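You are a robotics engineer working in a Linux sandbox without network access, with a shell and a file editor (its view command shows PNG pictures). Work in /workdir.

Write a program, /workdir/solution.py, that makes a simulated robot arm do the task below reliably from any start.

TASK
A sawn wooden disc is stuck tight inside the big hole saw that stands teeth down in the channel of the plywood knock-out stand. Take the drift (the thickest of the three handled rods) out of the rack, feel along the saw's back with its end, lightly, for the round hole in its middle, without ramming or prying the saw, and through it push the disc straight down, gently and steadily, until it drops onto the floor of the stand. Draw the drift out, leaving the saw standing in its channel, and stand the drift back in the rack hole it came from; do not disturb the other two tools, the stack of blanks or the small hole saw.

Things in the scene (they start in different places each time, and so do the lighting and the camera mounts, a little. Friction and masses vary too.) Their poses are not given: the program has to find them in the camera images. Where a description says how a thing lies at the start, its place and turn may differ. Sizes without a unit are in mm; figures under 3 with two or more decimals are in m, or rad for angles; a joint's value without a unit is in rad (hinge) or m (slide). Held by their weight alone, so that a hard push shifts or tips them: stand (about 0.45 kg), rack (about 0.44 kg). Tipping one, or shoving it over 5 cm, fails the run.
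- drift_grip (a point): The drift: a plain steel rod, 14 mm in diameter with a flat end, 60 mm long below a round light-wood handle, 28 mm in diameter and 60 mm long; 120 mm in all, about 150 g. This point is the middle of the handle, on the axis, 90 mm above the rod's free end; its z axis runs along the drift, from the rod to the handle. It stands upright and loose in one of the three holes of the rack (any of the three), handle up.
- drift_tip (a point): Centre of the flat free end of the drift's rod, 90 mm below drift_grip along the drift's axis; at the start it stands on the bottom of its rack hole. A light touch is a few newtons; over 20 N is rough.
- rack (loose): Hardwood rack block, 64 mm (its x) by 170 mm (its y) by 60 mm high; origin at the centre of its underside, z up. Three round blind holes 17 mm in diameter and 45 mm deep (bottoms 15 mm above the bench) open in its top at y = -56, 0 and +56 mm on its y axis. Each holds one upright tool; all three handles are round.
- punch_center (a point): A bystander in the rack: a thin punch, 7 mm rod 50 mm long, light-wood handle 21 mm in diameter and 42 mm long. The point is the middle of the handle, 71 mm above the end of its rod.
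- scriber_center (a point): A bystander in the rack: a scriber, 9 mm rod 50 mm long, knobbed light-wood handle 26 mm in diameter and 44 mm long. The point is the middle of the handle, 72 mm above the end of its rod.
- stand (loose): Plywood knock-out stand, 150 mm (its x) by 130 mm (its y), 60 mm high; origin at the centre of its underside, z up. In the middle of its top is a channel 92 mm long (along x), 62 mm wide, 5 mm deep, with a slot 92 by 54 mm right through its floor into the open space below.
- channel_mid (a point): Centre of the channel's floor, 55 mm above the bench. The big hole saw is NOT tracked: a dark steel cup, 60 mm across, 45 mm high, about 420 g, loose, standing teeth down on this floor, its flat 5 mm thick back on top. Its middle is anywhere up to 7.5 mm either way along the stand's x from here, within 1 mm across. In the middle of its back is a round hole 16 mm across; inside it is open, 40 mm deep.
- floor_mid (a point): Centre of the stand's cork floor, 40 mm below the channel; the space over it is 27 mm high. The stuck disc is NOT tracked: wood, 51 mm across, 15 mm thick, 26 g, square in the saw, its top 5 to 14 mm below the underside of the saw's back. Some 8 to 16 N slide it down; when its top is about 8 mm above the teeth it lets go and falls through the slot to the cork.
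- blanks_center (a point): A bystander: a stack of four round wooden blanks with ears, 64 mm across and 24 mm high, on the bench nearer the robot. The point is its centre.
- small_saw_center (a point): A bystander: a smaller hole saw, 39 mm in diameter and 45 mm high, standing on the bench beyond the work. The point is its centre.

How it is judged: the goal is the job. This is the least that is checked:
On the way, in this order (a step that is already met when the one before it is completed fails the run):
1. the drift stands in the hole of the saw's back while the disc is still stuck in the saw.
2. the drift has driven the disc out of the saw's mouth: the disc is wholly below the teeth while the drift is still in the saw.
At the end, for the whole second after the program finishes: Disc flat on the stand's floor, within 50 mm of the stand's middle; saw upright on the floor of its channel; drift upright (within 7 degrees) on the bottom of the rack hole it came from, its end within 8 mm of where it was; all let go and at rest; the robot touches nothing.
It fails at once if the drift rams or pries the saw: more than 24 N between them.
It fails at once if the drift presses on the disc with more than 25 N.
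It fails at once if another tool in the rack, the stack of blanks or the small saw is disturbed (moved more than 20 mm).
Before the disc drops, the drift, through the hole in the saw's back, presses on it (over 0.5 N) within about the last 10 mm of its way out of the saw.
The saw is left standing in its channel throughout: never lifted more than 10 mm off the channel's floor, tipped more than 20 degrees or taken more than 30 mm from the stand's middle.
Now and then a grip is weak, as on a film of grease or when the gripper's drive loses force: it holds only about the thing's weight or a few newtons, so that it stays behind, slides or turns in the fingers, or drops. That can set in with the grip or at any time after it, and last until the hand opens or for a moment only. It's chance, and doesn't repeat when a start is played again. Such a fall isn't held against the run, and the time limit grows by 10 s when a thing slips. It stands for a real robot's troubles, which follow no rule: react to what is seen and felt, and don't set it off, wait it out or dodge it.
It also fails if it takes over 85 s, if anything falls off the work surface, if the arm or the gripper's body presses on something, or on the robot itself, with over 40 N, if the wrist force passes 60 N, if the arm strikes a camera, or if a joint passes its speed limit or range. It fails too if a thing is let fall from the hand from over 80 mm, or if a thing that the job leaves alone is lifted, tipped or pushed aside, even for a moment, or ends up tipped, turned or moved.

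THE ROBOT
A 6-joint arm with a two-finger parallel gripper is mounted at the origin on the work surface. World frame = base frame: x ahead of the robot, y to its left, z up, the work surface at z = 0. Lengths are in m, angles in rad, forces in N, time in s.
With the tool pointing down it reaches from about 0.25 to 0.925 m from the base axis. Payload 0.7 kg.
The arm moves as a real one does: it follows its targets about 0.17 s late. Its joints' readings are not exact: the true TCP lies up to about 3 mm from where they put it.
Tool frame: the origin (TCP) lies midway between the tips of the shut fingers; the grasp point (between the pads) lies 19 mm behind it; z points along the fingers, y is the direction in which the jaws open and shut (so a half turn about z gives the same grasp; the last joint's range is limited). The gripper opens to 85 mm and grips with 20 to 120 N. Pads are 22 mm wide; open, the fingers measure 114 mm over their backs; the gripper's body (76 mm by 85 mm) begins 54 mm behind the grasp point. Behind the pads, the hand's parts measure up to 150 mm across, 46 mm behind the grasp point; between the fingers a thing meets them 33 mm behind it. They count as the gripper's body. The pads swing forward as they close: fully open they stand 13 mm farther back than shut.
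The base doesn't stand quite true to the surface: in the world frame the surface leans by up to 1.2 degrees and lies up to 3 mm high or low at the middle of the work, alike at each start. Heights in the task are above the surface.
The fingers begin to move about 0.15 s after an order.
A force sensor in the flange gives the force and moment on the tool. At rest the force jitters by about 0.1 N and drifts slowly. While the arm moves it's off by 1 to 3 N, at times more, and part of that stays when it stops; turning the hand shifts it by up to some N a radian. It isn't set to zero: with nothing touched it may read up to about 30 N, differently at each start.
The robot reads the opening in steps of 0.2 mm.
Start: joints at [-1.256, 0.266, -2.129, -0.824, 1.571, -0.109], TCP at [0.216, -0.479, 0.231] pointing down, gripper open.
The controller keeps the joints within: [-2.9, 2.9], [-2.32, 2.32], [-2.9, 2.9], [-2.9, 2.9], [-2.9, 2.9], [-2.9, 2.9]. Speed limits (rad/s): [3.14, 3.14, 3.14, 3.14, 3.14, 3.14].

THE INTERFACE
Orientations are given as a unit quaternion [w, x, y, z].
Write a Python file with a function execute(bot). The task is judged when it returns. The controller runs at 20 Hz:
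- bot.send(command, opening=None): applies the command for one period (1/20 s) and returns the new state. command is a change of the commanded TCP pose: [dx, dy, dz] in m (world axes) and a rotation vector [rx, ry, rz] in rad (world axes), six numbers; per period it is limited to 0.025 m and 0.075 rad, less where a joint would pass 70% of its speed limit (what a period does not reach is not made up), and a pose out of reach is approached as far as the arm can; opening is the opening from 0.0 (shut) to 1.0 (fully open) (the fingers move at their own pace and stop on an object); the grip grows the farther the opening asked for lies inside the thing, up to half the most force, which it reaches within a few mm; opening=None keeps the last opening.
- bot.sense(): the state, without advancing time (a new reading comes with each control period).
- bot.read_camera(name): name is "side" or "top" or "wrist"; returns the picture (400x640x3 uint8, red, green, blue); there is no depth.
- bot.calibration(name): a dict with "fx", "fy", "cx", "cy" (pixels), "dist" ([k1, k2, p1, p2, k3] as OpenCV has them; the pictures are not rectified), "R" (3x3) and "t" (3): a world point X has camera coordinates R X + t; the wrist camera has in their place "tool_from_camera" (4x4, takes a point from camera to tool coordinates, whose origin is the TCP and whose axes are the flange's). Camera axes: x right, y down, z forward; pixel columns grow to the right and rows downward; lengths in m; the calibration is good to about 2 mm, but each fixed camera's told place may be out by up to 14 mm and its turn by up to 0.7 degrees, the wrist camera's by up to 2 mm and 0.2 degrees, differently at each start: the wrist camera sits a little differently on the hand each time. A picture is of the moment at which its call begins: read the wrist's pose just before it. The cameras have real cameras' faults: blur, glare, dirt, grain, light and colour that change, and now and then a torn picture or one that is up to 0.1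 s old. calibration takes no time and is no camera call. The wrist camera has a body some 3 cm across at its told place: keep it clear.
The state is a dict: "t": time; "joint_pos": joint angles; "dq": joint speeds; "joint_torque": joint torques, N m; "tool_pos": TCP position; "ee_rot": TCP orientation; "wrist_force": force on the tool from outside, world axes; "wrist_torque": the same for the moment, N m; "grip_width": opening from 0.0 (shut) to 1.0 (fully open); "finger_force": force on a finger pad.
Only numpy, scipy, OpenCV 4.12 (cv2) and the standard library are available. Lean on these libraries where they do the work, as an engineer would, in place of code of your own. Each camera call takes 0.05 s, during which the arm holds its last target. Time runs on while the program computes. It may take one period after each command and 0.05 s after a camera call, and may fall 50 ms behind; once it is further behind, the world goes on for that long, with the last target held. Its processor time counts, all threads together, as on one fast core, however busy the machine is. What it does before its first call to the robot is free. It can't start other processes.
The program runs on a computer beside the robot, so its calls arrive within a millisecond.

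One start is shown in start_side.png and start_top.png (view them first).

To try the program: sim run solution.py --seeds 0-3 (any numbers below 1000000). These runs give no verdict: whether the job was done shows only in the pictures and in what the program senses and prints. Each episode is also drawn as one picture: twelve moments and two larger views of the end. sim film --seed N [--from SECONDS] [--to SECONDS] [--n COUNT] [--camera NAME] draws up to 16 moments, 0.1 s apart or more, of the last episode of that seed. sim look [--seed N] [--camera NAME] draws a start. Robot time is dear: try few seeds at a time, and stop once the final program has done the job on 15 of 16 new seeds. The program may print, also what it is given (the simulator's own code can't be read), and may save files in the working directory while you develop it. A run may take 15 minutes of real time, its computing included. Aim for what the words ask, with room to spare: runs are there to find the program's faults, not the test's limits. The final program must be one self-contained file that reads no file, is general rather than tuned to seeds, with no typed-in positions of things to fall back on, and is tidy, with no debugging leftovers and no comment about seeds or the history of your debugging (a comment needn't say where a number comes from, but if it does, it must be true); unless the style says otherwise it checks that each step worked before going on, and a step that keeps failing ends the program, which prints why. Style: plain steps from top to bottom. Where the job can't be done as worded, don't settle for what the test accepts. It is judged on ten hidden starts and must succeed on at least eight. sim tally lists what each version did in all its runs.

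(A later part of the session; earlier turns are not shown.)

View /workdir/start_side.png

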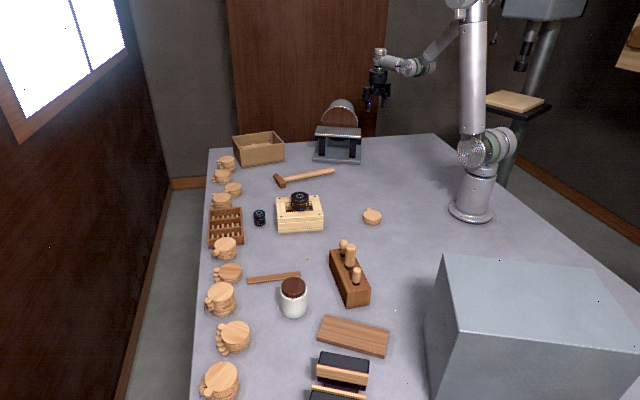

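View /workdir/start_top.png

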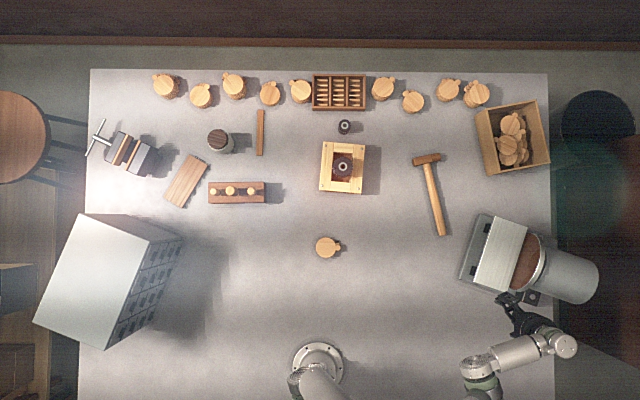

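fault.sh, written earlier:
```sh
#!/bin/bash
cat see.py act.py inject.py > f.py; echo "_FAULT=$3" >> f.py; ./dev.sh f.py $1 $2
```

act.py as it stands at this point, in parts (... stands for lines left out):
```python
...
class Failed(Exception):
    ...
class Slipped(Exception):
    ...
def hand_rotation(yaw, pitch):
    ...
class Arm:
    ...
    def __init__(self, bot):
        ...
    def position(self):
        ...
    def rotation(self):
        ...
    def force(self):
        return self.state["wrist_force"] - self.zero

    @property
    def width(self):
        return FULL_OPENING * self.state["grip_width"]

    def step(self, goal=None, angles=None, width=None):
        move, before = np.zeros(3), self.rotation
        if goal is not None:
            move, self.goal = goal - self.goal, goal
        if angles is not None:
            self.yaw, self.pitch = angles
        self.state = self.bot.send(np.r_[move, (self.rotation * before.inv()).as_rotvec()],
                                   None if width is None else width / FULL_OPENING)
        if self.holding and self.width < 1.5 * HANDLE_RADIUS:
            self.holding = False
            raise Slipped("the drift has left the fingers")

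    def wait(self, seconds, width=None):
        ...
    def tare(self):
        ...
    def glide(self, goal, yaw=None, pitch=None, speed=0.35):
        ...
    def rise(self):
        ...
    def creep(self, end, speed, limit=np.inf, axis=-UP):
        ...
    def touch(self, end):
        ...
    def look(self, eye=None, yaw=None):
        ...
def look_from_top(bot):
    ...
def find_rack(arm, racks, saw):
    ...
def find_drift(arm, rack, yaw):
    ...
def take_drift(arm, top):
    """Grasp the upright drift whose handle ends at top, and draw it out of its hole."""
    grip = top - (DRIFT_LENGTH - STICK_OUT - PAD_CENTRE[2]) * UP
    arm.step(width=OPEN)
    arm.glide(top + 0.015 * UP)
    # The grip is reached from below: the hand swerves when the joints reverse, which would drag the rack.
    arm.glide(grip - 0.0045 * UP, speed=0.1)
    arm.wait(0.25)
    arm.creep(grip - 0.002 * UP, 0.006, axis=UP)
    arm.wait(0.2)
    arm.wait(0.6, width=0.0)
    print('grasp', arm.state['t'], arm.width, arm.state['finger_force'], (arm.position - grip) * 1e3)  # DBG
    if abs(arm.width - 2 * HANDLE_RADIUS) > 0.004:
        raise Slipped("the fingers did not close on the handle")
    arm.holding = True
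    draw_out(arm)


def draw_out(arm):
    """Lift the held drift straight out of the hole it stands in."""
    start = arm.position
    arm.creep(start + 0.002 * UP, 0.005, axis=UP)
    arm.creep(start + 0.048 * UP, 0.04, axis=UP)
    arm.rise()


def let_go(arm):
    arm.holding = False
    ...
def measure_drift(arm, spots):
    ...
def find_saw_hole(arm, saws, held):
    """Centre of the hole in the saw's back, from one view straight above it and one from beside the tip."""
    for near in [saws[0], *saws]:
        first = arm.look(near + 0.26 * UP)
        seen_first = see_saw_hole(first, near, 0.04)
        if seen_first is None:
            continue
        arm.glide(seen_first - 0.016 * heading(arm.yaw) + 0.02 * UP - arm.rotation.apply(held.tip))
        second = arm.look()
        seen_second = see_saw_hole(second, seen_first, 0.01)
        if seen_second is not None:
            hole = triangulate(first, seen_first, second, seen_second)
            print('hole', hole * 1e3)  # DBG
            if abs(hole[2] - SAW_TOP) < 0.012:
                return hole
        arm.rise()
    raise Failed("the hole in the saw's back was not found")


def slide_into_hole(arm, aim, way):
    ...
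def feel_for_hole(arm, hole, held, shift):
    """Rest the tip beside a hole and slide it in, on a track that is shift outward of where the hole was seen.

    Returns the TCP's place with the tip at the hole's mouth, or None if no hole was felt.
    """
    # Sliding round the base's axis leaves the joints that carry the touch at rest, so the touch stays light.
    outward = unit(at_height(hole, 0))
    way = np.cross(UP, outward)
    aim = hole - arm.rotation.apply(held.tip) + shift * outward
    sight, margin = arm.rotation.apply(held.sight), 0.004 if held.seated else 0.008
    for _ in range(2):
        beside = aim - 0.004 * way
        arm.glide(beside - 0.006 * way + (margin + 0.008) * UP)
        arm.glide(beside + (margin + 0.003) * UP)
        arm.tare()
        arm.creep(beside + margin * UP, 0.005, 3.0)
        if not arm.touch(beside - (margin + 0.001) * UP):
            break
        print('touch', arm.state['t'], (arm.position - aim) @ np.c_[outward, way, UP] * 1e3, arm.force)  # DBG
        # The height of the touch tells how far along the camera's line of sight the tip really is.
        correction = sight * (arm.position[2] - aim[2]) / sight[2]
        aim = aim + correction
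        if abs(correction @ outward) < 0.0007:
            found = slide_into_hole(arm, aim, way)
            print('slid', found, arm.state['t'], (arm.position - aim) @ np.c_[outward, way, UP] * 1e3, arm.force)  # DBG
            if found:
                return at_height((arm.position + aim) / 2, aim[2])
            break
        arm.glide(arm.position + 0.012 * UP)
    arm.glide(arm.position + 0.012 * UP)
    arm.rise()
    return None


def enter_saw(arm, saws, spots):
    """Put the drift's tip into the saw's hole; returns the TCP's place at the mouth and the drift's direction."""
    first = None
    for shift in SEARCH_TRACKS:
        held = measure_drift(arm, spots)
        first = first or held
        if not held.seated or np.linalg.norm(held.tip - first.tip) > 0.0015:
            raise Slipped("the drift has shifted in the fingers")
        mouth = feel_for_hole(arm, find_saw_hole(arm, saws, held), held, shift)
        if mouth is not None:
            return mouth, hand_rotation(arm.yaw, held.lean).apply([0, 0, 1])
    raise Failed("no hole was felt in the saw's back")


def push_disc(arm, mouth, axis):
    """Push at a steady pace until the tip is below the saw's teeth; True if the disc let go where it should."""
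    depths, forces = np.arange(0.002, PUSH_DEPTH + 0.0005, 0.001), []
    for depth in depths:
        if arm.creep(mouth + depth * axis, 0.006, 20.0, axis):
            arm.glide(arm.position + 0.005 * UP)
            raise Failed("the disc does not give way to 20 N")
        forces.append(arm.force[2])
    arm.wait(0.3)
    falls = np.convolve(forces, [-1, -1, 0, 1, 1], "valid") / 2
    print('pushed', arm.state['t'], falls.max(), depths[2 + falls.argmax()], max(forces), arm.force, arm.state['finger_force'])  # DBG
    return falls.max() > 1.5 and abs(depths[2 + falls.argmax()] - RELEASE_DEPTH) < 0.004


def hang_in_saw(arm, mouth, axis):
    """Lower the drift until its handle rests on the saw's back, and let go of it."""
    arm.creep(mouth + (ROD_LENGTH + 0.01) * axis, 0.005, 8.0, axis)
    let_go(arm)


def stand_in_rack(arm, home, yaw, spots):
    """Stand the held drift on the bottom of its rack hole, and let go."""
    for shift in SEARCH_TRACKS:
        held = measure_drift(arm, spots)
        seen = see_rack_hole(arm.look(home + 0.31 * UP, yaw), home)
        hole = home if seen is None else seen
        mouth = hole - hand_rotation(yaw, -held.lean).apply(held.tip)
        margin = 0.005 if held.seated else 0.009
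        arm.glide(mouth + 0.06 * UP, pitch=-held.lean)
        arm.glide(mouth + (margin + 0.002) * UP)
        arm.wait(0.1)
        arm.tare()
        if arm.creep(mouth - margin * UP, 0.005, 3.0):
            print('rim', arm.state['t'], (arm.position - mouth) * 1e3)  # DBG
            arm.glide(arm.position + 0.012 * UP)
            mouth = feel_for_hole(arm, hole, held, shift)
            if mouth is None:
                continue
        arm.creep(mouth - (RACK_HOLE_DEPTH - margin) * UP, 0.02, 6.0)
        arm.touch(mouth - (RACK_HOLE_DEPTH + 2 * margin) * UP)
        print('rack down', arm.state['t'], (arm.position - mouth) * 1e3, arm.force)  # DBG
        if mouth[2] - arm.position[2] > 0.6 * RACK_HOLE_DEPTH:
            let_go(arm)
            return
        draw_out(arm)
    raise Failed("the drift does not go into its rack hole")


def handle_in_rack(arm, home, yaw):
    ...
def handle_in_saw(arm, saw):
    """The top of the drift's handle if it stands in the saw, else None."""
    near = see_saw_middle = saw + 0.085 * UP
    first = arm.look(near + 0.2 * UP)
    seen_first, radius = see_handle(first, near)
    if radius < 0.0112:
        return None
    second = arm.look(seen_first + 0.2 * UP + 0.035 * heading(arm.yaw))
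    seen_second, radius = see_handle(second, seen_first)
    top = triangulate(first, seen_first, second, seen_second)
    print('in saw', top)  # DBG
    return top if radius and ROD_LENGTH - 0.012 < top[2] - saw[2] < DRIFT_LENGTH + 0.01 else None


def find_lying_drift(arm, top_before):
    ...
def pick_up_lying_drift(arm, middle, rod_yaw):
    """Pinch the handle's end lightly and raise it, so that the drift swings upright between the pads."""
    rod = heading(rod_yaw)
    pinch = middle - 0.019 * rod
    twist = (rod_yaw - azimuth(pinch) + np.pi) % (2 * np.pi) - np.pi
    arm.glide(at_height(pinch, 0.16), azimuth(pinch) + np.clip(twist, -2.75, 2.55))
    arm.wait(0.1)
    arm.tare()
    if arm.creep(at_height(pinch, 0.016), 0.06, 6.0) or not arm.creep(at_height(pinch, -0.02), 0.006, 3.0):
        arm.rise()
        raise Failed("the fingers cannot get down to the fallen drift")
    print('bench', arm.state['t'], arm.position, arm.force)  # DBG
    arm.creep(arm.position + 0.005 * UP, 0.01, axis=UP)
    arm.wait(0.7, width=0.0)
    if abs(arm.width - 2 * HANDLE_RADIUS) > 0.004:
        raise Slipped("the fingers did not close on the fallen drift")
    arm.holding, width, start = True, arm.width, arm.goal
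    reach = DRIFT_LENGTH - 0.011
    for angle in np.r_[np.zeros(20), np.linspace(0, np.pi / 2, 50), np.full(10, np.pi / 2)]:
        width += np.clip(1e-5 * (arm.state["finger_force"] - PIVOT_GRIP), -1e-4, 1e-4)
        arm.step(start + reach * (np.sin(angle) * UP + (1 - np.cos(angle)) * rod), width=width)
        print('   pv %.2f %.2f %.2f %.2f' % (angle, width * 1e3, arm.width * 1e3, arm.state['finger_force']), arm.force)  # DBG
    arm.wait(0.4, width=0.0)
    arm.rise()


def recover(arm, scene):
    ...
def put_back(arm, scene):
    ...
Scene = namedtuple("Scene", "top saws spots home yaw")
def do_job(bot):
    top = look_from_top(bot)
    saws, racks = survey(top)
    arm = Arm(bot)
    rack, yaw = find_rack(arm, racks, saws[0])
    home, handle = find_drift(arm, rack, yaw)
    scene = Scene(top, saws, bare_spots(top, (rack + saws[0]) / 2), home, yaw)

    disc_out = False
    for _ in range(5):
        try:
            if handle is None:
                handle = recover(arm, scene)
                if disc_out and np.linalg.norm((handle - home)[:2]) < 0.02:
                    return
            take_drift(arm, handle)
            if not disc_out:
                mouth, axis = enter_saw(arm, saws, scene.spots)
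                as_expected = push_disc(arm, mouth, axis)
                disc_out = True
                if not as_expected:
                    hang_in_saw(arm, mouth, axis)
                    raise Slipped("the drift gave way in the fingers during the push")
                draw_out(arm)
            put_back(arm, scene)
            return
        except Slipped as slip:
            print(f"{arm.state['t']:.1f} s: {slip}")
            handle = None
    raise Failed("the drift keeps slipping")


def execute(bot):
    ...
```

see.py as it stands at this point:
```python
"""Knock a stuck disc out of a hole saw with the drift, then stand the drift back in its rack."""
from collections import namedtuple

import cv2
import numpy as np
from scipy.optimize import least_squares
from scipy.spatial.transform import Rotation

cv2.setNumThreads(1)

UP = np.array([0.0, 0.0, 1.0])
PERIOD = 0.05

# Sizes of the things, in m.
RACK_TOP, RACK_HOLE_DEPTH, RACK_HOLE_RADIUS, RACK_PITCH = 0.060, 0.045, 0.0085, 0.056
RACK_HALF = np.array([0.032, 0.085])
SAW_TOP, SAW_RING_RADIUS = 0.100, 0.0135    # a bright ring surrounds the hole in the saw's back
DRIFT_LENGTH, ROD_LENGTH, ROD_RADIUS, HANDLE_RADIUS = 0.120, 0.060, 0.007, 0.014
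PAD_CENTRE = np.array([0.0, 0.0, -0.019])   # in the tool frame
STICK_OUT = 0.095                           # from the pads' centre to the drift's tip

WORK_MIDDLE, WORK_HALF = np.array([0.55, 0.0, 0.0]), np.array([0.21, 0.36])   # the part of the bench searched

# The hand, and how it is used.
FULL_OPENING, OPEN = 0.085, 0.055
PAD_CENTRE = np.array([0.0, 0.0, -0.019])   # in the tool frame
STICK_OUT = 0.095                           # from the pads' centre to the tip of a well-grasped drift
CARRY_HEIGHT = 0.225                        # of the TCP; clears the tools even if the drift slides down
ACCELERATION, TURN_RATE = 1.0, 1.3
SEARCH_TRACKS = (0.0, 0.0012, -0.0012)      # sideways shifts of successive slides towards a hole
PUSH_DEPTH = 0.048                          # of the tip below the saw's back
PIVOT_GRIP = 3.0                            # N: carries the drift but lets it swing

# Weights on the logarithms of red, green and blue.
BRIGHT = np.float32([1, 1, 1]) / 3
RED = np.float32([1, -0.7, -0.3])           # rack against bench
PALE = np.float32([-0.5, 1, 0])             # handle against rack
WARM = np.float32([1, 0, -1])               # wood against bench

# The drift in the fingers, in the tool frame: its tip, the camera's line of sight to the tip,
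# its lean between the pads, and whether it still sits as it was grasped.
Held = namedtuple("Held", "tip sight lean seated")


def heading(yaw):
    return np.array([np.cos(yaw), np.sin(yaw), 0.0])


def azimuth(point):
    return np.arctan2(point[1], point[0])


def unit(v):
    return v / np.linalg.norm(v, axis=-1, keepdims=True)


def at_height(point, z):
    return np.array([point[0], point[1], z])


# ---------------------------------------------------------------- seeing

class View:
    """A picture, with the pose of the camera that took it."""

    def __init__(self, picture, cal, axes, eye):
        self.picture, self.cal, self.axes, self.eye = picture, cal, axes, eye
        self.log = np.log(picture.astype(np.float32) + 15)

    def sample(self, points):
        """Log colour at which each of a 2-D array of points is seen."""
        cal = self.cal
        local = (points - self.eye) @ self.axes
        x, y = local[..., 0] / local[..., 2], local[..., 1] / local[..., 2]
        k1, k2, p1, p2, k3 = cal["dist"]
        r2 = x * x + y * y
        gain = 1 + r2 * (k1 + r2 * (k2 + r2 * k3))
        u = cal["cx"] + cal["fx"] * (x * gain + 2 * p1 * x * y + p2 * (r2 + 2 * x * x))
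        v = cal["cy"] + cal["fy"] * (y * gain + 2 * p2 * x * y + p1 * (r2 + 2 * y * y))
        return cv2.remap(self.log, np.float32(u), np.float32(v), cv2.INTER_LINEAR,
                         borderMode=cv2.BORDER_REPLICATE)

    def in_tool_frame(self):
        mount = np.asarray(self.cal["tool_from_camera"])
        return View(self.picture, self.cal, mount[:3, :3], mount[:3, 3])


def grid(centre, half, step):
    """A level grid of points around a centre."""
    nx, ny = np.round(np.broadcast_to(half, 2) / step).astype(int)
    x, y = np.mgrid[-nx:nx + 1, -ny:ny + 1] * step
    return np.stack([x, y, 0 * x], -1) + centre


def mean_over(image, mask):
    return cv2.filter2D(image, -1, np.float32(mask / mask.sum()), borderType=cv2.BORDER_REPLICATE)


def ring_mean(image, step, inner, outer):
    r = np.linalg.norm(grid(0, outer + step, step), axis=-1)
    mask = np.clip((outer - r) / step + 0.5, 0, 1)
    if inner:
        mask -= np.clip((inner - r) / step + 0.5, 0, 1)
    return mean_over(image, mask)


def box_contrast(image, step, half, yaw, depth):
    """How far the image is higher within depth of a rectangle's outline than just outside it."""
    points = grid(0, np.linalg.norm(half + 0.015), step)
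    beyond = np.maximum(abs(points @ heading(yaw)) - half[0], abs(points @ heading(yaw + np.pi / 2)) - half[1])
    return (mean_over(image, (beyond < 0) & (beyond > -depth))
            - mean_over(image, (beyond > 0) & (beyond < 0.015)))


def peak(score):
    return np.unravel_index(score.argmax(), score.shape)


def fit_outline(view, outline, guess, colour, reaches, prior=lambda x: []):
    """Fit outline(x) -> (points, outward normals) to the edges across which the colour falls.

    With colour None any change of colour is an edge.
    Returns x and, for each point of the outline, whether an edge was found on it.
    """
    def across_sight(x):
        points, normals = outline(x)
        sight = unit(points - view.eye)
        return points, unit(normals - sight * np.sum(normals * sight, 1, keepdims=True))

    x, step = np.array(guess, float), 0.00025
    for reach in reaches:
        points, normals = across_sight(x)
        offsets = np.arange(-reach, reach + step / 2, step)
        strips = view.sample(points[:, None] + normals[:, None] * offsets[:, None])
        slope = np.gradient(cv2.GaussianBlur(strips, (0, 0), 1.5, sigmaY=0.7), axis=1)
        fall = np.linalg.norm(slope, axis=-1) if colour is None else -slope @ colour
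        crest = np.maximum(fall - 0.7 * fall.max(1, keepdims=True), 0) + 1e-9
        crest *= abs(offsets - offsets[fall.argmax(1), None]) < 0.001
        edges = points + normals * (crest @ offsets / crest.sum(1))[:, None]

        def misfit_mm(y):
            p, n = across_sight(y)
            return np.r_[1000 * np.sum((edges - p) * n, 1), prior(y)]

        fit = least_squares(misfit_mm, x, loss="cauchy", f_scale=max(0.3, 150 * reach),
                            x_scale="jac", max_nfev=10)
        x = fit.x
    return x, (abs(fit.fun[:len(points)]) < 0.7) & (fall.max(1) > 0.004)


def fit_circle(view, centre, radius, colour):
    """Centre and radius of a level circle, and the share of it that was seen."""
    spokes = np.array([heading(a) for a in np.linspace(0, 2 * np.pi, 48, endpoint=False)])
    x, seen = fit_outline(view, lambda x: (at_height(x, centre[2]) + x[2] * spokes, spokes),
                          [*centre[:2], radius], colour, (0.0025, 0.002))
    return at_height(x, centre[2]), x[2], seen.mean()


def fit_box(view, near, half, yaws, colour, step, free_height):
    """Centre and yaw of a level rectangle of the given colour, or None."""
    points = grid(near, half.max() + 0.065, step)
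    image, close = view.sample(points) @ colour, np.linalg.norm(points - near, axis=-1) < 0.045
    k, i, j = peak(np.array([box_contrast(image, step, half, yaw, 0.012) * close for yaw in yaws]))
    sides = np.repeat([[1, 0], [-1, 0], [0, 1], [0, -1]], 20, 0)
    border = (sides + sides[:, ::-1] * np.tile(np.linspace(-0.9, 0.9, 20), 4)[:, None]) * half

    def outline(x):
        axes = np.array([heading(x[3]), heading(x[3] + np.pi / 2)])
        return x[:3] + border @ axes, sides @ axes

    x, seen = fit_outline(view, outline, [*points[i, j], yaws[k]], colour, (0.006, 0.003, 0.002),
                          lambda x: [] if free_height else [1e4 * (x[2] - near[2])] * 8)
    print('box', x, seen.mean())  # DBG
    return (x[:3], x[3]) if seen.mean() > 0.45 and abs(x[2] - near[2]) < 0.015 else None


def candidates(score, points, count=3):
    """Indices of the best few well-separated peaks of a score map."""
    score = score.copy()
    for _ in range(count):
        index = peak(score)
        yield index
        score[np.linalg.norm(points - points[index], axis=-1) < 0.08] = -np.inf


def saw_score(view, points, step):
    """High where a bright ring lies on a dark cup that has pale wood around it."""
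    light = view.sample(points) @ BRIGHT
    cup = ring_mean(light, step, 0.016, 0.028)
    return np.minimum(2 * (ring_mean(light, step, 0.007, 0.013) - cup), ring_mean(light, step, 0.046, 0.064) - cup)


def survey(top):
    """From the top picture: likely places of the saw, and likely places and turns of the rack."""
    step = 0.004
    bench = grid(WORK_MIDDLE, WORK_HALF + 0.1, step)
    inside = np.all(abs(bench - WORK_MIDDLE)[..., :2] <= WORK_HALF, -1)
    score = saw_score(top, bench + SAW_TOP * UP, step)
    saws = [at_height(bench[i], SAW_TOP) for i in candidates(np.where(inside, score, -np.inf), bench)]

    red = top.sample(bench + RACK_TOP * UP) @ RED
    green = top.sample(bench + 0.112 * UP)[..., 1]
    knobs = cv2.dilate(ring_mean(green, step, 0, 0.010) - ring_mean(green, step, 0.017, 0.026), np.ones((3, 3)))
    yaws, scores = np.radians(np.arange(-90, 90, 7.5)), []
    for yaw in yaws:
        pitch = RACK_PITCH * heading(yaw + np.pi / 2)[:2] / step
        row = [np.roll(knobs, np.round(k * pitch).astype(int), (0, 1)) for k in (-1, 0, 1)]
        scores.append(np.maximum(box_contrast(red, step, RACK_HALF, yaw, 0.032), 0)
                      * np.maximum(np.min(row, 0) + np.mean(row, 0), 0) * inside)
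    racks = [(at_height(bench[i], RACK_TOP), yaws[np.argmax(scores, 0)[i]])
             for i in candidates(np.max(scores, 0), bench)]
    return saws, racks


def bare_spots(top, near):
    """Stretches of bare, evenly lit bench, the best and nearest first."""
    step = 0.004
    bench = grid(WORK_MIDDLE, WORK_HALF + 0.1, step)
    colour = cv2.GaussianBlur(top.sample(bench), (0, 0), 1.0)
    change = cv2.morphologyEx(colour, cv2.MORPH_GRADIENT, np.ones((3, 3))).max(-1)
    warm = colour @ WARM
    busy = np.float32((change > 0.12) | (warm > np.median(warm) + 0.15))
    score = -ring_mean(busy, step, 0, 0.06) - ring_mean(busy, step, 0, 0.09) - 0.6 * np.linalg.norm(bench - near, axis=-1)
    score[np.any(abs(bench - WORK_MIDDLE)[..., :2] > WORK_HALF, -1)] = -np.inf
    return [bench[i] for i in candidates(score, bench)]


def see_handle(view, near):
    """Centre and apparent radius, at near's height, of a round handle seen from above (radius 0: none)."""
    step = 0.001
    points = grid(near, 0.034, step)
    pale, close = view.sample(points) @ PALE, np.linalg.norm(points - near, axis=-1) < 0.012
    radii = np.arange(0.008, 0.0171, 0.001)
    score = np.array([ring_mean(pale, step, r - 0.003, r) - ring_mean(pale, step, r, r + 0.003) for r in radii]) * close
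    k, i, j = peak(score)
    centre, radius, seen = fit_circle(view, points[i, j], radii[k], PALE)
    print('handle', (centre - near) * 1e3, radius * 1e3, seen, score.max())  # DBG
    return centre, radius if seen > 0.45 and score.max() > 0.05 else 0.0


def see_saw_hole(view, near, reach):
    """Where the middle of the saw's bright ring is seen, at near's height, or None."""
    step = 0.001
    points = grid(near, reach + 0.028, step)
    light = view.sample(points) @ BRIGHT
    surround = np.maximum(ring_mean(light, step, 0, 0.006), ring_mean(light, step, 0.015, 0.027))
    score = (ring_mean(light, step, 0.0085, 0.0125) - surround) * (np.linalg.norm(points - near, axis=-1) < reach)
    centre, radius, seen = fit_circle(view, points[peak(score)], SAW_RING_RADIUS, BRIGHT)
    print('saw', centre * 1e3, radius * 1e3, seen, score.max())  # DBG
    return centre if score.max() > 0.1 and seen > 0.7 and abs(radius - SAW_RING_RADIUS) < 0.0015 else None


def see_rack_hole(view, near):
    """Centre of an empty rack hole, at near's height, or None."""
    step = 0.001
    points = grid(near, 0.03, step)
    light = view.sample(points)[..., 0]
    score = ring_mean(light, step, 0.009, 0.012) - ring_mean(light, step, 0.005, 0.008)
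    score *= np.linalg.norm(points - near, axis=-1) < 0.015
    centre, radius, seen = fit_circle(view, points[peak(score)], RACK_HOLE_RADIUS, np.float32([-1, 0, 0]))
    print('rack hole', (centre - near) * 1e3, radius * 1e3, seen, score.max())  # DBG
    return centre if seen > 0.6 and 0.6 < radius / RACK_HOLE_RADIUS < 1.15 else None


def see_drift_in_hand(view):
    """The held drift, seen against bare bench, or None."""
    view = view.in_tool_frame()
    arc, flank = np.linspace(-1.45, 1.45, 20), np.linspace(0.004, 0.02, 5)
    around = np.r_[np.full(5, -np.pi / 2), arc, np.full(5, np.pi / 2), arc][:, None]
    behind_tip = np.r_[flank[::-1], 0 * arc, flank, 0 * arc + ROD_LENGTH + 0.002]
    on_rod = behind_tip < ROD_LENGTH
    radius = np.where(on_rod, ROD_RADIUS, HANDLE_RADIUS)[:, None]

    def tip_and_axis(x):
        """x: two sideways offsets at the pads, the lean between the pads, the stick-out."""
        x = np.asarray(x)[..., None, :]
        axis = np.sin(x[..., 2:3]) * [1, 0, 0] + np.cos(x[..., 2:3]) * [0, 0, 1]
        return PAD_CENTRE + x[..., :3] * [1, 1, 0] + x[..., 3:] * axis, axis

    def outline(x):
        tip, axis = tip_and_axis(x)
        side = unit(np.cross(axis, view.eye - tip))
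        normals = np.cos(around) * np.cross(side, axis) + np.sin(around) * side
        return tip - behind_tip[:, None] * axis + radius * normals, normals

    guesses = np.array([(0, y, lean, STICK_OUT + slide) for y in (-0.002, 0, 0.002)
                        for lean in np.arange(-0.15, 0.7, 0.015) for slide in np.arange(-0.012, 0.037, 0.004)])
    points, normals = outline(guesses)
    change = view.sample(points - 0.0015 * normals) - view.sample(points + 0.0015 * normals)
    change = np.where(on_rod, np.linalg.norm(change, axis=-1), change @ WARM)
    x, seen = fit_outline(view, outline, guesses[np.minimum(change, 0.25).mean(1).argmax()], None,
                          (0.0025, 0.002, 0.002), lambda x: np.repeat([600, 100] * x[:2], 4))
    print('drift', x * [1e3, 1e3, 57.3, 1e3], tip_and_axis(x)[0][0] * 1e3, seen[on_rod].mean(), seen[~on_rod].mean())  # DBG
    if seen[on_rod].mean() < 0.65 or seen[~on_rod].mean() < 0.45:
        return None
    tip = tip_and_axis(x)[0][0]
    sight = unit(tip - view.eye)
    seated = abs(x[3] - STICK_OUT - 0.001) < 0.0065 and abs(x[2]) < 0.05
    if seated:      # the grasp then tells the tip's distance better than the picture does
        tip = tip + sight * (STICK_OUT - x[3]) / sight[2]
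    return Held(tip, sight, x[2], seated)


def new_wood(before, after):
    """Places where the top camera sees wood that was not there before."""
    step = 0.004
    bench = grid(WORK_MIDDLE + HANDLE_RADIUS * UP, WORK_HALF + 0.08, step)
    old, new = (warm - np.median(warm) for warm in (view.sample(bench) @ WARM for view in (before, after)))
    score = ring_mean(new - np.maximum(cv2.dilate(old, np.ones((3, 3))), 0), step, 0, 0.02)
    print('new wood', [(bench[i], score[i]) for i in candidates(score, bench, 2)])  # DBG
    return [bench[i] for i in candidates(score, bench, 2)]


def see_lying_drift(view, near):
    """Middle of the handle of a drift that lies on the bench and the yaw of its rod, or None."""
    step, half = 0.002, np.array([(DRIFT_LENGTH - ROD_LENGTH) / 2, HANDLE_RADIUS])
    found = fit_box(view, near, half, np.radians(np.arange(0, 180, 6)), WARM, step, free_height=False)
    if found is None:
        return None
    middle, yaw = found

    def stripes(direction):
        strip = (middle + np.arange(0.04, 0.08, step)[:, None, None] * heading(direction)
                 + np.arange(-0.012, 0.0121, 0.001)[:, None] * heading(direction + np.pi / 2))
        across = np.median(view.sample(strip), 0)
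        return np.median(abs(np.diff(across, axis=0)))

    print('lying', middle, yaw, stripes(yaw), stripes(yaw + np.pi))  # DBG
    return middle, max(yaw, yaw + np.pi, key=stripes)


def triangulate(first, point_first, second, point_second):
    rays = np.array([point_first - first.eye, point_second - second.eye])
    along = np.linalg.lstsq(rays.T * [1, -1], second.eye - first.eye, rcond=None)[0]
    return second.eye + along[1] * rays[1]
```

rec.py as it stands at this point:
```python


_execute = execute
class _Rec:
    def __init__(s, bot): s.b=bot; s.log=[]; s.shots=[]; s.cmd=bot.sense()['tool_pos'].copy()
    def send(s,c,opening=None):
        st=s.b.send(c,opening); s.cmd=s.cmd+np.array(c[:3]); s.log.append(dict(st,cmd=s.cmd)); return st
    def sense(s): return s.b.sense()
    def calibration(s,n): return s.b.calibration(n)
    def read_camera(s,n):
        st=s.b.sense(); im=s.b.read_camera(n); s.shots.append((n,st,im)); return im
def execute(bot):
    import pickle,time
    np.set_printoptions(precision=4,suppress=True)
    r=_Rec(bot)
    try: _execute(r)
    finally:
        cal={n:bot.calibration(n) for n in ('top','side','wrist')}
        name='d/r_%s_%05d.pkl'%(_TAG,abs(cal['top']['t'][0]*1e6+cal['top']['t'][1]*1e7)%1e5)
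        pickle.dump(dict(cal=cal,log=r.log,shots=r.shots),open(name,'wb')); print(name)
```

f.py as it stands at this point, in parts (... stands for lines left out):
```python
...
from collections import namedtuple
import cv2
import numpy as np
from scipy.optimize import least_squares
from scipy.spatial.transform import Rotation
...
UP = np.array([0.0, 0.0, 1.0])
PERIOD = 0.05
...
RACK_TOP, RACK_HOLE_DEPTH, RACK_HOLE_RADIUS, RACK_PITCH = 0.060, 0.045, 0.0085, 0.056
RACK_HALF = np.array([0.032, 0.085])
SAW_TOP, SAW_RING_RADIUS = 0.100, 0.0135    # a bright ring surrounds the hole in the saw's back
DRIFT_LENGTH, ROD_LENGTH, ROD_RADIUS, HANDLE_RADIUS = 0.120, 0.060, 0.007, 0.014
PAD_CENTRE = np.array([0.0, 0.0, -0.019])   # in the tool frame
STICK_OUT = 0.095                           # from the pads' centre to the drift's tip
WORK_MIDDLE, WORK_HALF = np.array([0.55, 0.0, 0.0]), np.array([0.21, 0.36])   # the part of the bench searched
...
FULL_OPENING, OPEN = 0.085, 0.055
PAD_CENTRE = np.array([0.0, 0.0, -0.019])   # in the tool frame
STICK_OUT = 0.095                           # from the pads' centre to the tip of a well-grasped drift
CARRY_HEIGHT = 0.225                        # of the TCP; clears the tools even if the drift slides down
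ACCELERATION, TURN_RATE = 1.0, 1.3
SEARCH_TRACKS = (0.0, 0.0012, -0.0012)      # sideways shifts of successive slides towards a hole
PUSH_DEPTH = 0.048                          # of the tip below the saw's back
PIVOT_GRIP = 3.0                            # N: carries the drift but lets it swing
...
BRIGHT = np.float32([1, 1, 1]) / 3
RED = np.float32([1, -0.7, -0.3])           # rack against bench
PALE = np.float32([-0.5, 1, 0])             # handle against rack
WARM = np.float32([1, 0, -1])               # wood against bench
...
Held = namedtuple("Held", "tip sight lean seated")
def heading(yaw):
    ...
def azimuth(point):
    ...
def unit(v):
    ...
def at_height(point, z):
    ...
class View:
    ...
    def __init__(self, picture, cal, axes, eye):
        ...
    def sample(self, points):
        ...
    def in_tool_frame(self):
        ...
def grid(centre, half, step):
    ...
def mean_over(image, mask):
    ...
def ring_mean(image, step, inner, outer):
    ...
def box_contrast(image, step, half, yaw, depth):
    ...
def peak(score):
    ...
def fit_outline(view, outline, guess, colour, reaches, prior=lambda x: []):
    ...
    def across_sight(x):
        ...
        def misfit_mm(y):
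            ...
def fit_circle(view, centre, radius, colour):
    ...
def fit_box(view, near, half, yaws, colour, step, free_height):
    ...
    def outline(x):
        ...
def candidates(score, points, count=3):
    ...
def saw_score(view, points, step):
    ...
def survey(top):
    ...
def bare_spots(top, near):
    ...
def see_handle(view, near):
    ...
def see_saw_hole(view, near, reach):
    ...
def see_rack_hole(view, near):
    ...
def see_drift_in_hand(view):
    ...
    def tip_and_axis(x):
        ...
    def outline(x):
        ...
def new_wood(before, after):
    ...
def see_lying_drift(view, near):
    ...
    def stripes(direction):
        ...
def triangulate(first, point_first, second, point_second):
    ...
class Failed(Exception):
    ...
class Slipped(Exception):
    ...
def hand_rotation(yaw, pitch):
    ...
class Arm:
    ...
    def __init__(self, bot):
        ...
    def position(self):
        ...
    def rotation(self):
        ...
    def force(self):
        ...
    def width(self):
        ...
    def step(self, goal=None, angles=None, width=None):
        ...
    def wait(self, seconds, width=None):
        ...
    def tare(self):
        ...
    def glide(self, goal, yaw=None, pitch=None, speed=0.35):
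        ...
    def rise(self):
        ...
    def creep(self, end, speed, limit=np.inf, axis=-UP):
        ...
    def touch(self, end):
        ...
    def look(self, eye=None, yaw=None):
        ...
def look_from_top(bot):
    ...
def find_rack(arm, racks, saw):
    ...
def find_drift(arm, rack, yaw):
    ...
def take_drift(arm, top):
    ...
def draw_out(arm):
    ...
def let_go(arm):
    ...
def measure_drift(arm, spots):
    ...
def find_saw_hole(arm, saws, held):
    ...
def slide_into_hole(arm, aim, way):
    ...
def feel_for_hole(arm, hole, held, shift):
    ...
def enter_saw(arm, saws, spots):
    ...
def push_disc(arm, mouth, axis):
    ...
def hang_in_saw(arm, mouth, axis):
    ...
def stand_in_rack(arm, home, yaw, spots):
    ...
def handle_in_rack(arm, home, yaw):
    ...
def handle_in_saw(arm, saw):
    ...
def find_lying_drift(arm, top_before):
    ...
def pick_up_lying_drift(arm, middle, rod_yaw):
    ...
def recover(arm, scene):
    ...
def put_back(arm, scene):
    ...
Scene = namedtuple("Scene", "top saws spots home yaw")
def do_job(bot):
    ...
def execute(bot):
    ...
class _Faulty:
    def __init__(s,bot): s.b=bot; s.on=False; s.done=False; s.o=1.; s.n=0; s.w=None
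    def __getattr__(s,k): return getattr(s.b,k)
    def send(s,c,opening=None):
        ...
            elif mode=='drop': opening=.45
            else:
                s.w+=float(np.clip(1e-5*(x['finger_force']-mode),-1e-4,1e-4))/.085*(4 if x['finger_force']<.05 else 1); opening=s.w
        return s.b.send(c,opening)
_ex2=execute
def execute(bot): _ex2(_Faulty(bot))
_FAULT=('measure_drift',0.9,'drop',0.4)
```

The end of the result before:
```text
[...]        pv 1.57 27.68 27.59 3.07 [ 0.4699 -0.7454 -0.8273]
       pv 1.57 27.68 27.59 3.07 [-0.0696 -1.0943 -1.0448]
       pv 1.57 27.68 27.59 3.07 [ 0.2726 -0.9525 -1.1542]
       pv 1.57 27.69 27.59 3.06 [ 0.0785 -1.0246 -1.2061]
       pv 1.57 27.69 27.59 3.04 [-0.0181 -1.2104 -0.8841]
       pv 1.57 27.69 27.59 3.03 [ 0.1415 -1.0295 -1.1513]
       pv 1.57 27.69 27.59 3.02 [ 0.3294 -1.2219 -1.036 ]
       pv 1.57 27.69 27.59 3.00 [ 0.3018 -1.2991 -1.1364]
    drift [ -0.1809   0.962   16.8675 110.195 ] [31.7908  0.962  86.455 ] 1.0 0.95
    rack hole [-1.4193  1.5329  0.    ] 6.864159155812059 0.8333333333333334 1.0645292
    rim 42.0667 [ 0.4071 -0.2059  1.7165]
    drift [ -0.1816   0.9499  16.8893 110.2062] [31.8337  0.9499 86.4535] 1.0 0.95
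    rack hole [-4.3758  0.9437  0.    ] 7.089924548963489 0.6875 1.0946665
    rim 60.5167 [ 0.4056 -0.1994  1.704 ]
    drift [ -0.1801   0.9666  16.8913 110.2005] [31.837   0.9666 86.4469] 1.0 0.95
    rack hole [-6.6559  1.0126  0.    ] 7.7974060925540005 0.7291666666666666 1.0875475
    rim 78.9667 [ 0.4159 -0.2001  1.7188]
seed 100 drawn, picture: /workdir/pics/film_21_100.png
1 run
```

```bash
cd /workdir; ls d | grep drop; sim film --seed 100 --from 36 --to 54 --n 8 --camera wrist; sim film --seed 100 --from 14.8 --to 32 --n 12
```

```text
picture: /workdir/pics/part_0_100.png
picture: /workdir/pics/part_1_100.png
```

View /workdir/pics/part_0_100.png

View /workdir/pics/part_1_100.png

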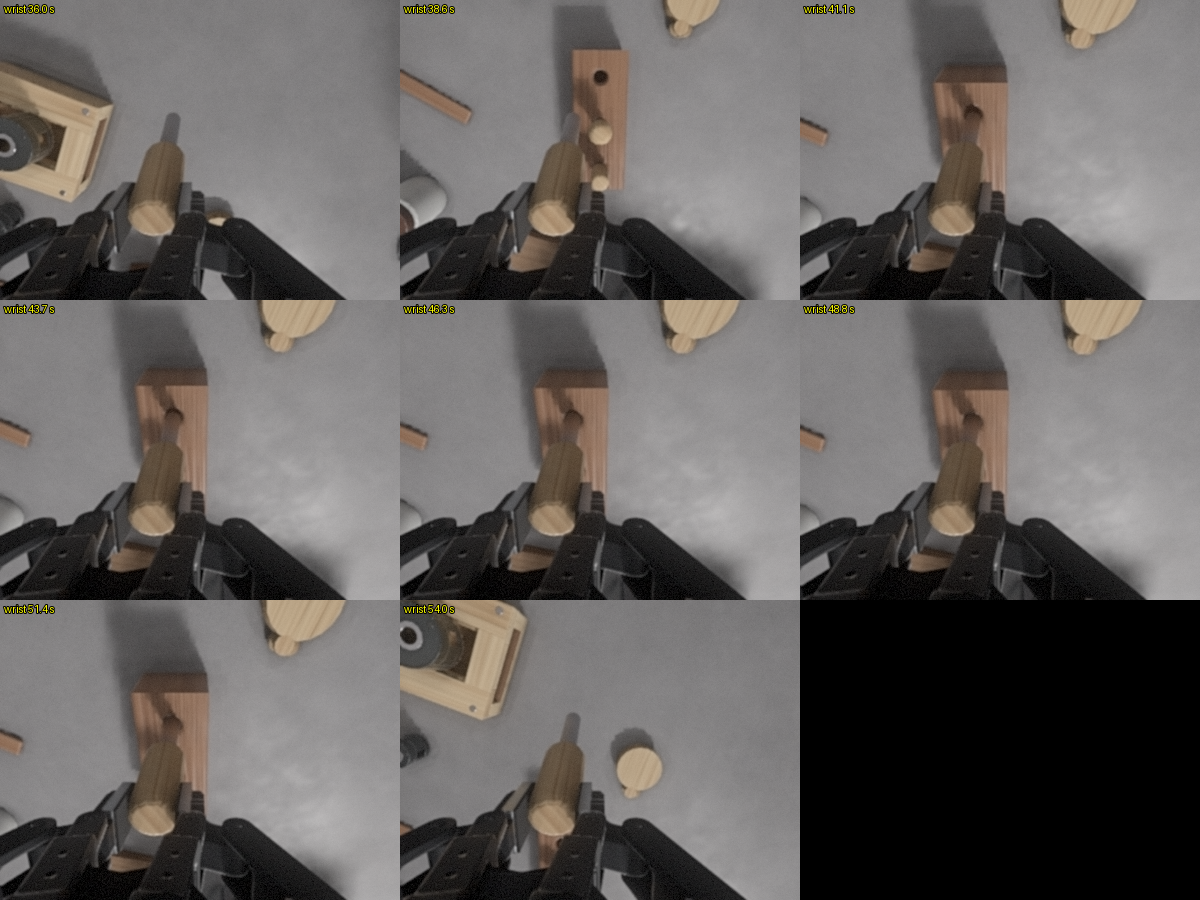

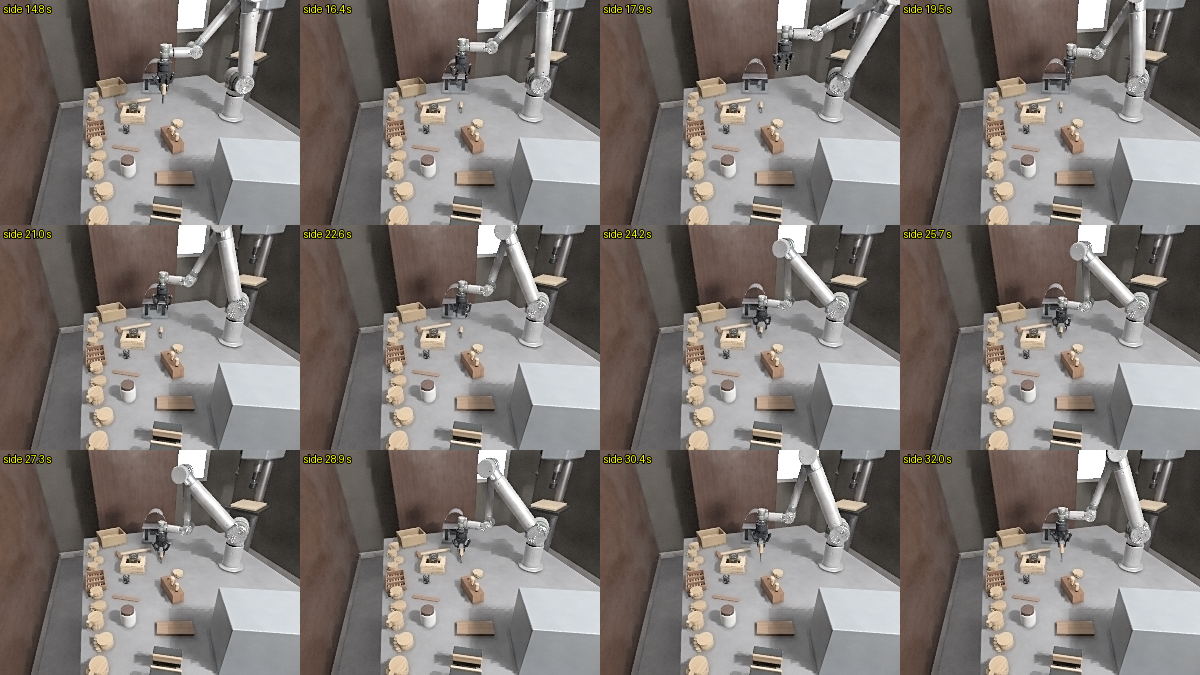

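```bash
cd /workdir; python3 - <<'E'
s=open('act.py').read()
def rep(a,b):
    global s
    assert a in s,a
    s=s.replace(a,b)
rep('''    def step(self, goal=None''','''    @property
    def firm(self):
        return self.state["finger_force"] > 30 and abs(self.width - 2 * HANDLE_RADIUS) < 0.004

    def step(self, goal=None''')
rep('''    if abs(arm.width - 2 * HANDLE_RADIUS) > 0.004:
        raise Slipped("the fingers did not close on the handle")''','''    if not arm.firm:
        raise Slipped("the fingers have no firm hold of the handle")''')
rep('''    if abs(arm.width - 2 * HANDLE_RADIUS) > 0.004:
        raise Slipped("the fingers did not close on the fallen drift")
    arm.holding, width, start = True, arm.width, arm.goal''','''    if not arm.firm:
        raise Slipped("the fingers have no firm hold of the fallen drift")
    arm.holding, width, start = True, arm.width + 0.001, arm.goal''')
rep("np.zeros(20), np.linspace(0, np.pi / 2, 50), np.full(10, np.pi / 2)","np.zeros(14), np.linspace(0, np.pi / 2, 36), np.full(8, np.pi / 2)")
rep('''        print('   pv %.2f %.2f %.2f %.2f' % (angle, width * 1e3, arm.width * 1e3, arm.state['finger_force']), arm.force)  # DBG
''','')
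rep('''def draw_out(arm):
    """Lift the held drift straight out of the hole it stands in."""
    start = arm.position
    arm.creep(start + 0.002 * UP, 0.005, axis=UP)
    arm.creep(start + 0.048 * UP, 0.04, axis=UP)''','''def draw_out(arm, depth=0.048):
    """Lift the held drift straight out of the hole it stands in."""
    start = arm.position
    arm.creep(start + 0.002 * UP, 0.005, axis=UP)
    arm.creep(start + depth * UP, 0.04, axis=UP)''')
rep('''        if not arm.touch(beside - (margin + 0.001) * UP):
            break
''','''        if not arm.touch(beside - (margin + 0.001) * UP):
            if held.seated:     # it cannot be that far off, so it has given way in the fingers
                break
            return at_height(arm.position, aim[2])
''')
rep('''    arm.glide(arm.position + 0.012 * UP)
    arm.rise()
    return None''','''    draw_out(arm, 0.012)
    return None''')
rep("if not held.seated or np.linalg","if not (held.seated and arm.firm) or np.linalg")
a=s.index("def push_disc"); b=s.index("def hang_in_saw")
s=s[:a]+'''def push_disc(arm, mouth, axis):
    """Push at a steady pace until the tip is below the saw's teeth; True if the disc let go where it should."""
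    depths, forces = np.arange(0.002, PUSH_DEPTH + 0.0005, 0.001), []
    stiff = False
    for depth in depths:
        end = mouth + depth * axis
        if not stiff and arm.creep(end, 0.007, 9.0, axis):
            arm.step(arm.goal - 0.001 * axis)       # takes back the distance by which the arm lags
            stiff = True
        if stiff and arm.creep(end, 0.002, 18.5, axis):
            draw_out(arm, depth + 0.005)
            raise Slipped("the drift meets something that does not give way")
        stiff = stiff and arm.force[2] > 3.0
        forces.append(arm.force[2])
    arm.wait(0.3)
    falls = np.convolve(forces, [-1, -1, 0, 1, 1], "valid") / 2
    print('pushed', arm.state['t'], falls.max(), depths[2 + falls.argmax()], max(forces), arm.force, arm.state['finger_force'])  # DBG
    return arm.firm and falls.max() > 1.5 and abs(depths[2 + falls.argmax()] - RELEASE_DEPTH) < 0.004


'''+s[b:]
rep('''        seen = see_rack_hole(arm.look(home + 0.31 * UP, yaw), home)
        hole = home if seen is None else seen
        mouth = hole - hand_rotation(yaw, -held.lean).apply(held.tip)
        margin = 0.005 if held.seated else 0.009
        arm.glide(mouth + 0.06 * UP, pitch=-held.lean)
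        arm.glide(mouth + (margin + 0.002) * UP)
        arm.wait(0.1)
        arm.tare()
        if arm.creep(mouth - margin * UP, 0.005, 3.0):
            print('rim', arm.state['t'], (arm.position - mouth) * 1e3)  # DBG
            arm.glide(arm.position + 0.012 * UP)
''','''        to_tip = hand_rotation(yaw, -held.lean).apply(held.tip)
        margin = 0.004 if held.seated else 0.008
        arm.glide(home + 0.08 * UP - to_tip, yaw, -held.lean)
        # Seen just beside the tip, the hole shares the tip's errors of calibration.
        arm.glide(home + (margin + 0.014) * UP - 0.012 * heading(yaw) - to_tip)
        seen = see_rack_hole(arm.look(), home)
        hole = home if seen is None else seen
        mouth = hole - to_tip
        arm.glide(mouth + (margin + 0.003) * UP)
        arm.wait(0.1)
        arm.tare()
        if arm.creep(mouth - margin * UP, 0.005, 3.0):
            print('rim', arm.state['t'], (arm.position - mouth) * 1e3)  # DBG
            arm.glide(arm.position + 0.012 * UP)
''')
rep('''        arm.creep(mouth - (RACK_HOLE_DEPTH - margin) * UP, 0.02, 6.0)
        arm.touch(mouth - (RACK_HOLE_DEPTH + 2 * margin) * UP)
''','''        arm.creep(mouth - (RACK_HOLE_DEPTH - margin - 0.003) * UP, 0.02, 6.0)
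        arm.creep(mouth - (RACK_HOLE_DEPTH + 2 * margin) * UP, 0.004, 2.5)
''')
rep("near = see_saw_middle = saw","near = saw")
rep('''    arm.rise()
    arm.glide(arm.goal, scene.yaw)
    return put_back''','''    arm.rise()
    return put_back''')
rep('''    raise Failed("the drift keeps slipping")''','''    raise Failed("five tries in a row went wrong")''')
open('act.py','w').write(s)
s=open('see.py').read()
rep("- 0.6 * np.linalg.norm(bench - near","- 1.2 * np.linalg.norm(bench - near")
open('see.py','w').write(s)
s=open('rec.py').read()
rep("    try: _execute(r)","    try: _execute(r)")
rep("        st=s.b.send(c,opening);","        if s.log and s.log[-1]['t']>84.5: raise SystemError('late')\n        st=s.b.send(c,opening);")
open('rec.py','w').write(s)
E
./fault.sh drop 100 "('measure_drift',0.9,'drop',0.4)" & ./fault.sh drop2 108 "('stand_in_rack',2.6,'drop',0.4)" ; wait
```

```text
seed 108: stopped at 30.08 s: the program stopped with an error, or used up its computing time (30.08 s, 0.08 s of it while the program computed)
  peaks (forces smoothed over 0.04 s; joint_speed as a share of its limit): {'wrist_N': 2.77, 'joint_speed': 0.34}
  printed:
    Traceback (most recent call last):
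      File "/workdir/dev.py", line 849, in execute
        try: _execute(r)
             ~~~~~~~~^^^
      File "/workdir/dev.py", line 830, in execute
        def execute(bot): _ex2(_Faulty(bot))
                          ~~~~^^^^^^^^^^^^^^
      File "/workdir/dev.py", line 803, in execute
        do_job(bot)
        ~~~~~~^^^^^
      File "/workdir/dev.py", line 787, in do_job
        as_expected = push_disc(arm, mouth, axis)
      File "/workdir/dev.py", line 637, in push_disc
        return arm.firm and falls.max() > 1.5 and abs(depths[2 + falls.argmax()] - RELEASE_DEPTH) < 0.004
                                                                                   ^^^^^^^^^^^^^
    NameError: name 'RELEASE_DEPTH' is not defined
    box [ 0.4648  0.1021  0.0589 -0.0074] 0.8875
    handle [-0.1631  1.1926  0.    ] 13.490051201193147 1.0 0.3085698
    handle [-0.0343  2.1365  0.    ] 9.942410199470618 0.8333333333333334 0.2933265
    handle [-0.2528  0.7818  0.    ] 8.754429538819362 1.0 0.27267194
    grasp 11.2833 0.02667049180327869 58.70699107646942 [-0.3925 -0.2588  0.0146]
    drift [-0.1267 -0.8775  0.5064 95.8375] [ 0.7201 -0.8775 76.8337] 1.0 1.0
    saw [ 599.3118 -138.3903  100.    ] 13.392595408163038 1.0 0.6735487
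    saw [ 599.7395 -138.2543  100.    ] 13.401913364135916 1.0 0.5981159
    hole [ 599.5705 -138.5778  101.565 ]
    touch 21.4833 [ 0.1663 -3.833  -0.027 ] [-0.0008  0.3695  2.4094]
    slid True 22.9333 [-0.5479 -1.0062 -1.5368] [0.3146 0.0573 0.1126]
    pushed 30.0833 4.00547516930826 0.036000000000000004 4.752447364602599 [1.2503 1.534  1.084 ] 59.37614321708679
    d/r_drop_12024.pkl
seed 100: stopped at 28.35 s: the program stopped with an error, or used up its computing time (28.35 s, 0.1 s of it while the program computed)
  peaks (forces smoothed over 0.04 s; joint_speed as a share of its limit): {'wrist_N': 2.78, 'joint_speed': 0.34}
  printed:
    Traceback (most recent call last):
      File "/workdir/dev.py", line 849, in execute
        try: _execute(r)
             ~~~~~~~~^^^
      File "/workdir/dev.py", line 830, in execute
        def execute(bot): _ex2(_Faulty(bot))
                          ~~~~^^^^^^^^^^^^^^
      File "/workdir/dev.py", line 803, in execute
        do_job(bot)
        ~~~~~~^^^^^
      File "/workdir/dev.py", line 787, in do_job
        as_expected = push_disc(arm, mouth, axis)
      File "/workdir/dev.py", line 637, in push_disc
        return arm.firm and falls.max() > 1.5 and abs(depths[2 + falls.argmax()] - RELEASE_DEPTH) < 0.004
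                                                                                   ^^^^^^^^^^^^^
    NameError: name 'RELEASE_DEPTH' is not defined
    box [0.4749 0.1512 0.0626 0.0515] 0.925
    handle [-0.7878  0.6913  0.    ] 13.35940465778241 0.875 0.20486689
    handle [-0.417   0.4438  0.    ] 10.83324338272594 0.7916666666666666 0.2637074
    handle [-0.8978  0.5943  0.    ] 8.620487984744274 0.875 0.31407833
    grasp 11.4 0.02667049180327869 58.693923354148865 [-0.3709 -0.3037 -0.034 ]
    drift [-0.1126 -0.735   0.4258 97.3517] [ 0.6108 -0.735  78.3491] 1.0 1.0
    saw [ 618.4866 -152.7032  100.    ] 13.541836285329396 1.0 0.64999294
    saw [ 618.9314 -152.4791  100.    ] 13.518179935562818 0.9375 0.5429559
    hole [ 618.6861 -153.0294  102.5973]
    touch 20.25 [ 0.139  -3.8045  3.0282] [0.3268 0.3166 2.6745]
    slid True 21.15 [-0.5913 -0.8192 -1.5125] [ 0.9511  0.2596 -0.2869]
    pushed 28.35 3.5302689715103925 0.036000000000000004 4.232266046051729 [1.8892 0.9534 1.0008] 60.03561615943909
    d/r_drop_76688.pkl
seed 108 drawn, picture: /workdir/pics/film_23_108.png
1 run
seed 100 drawn, picture: /workdir/pics/film_22_100.png
1 run
```

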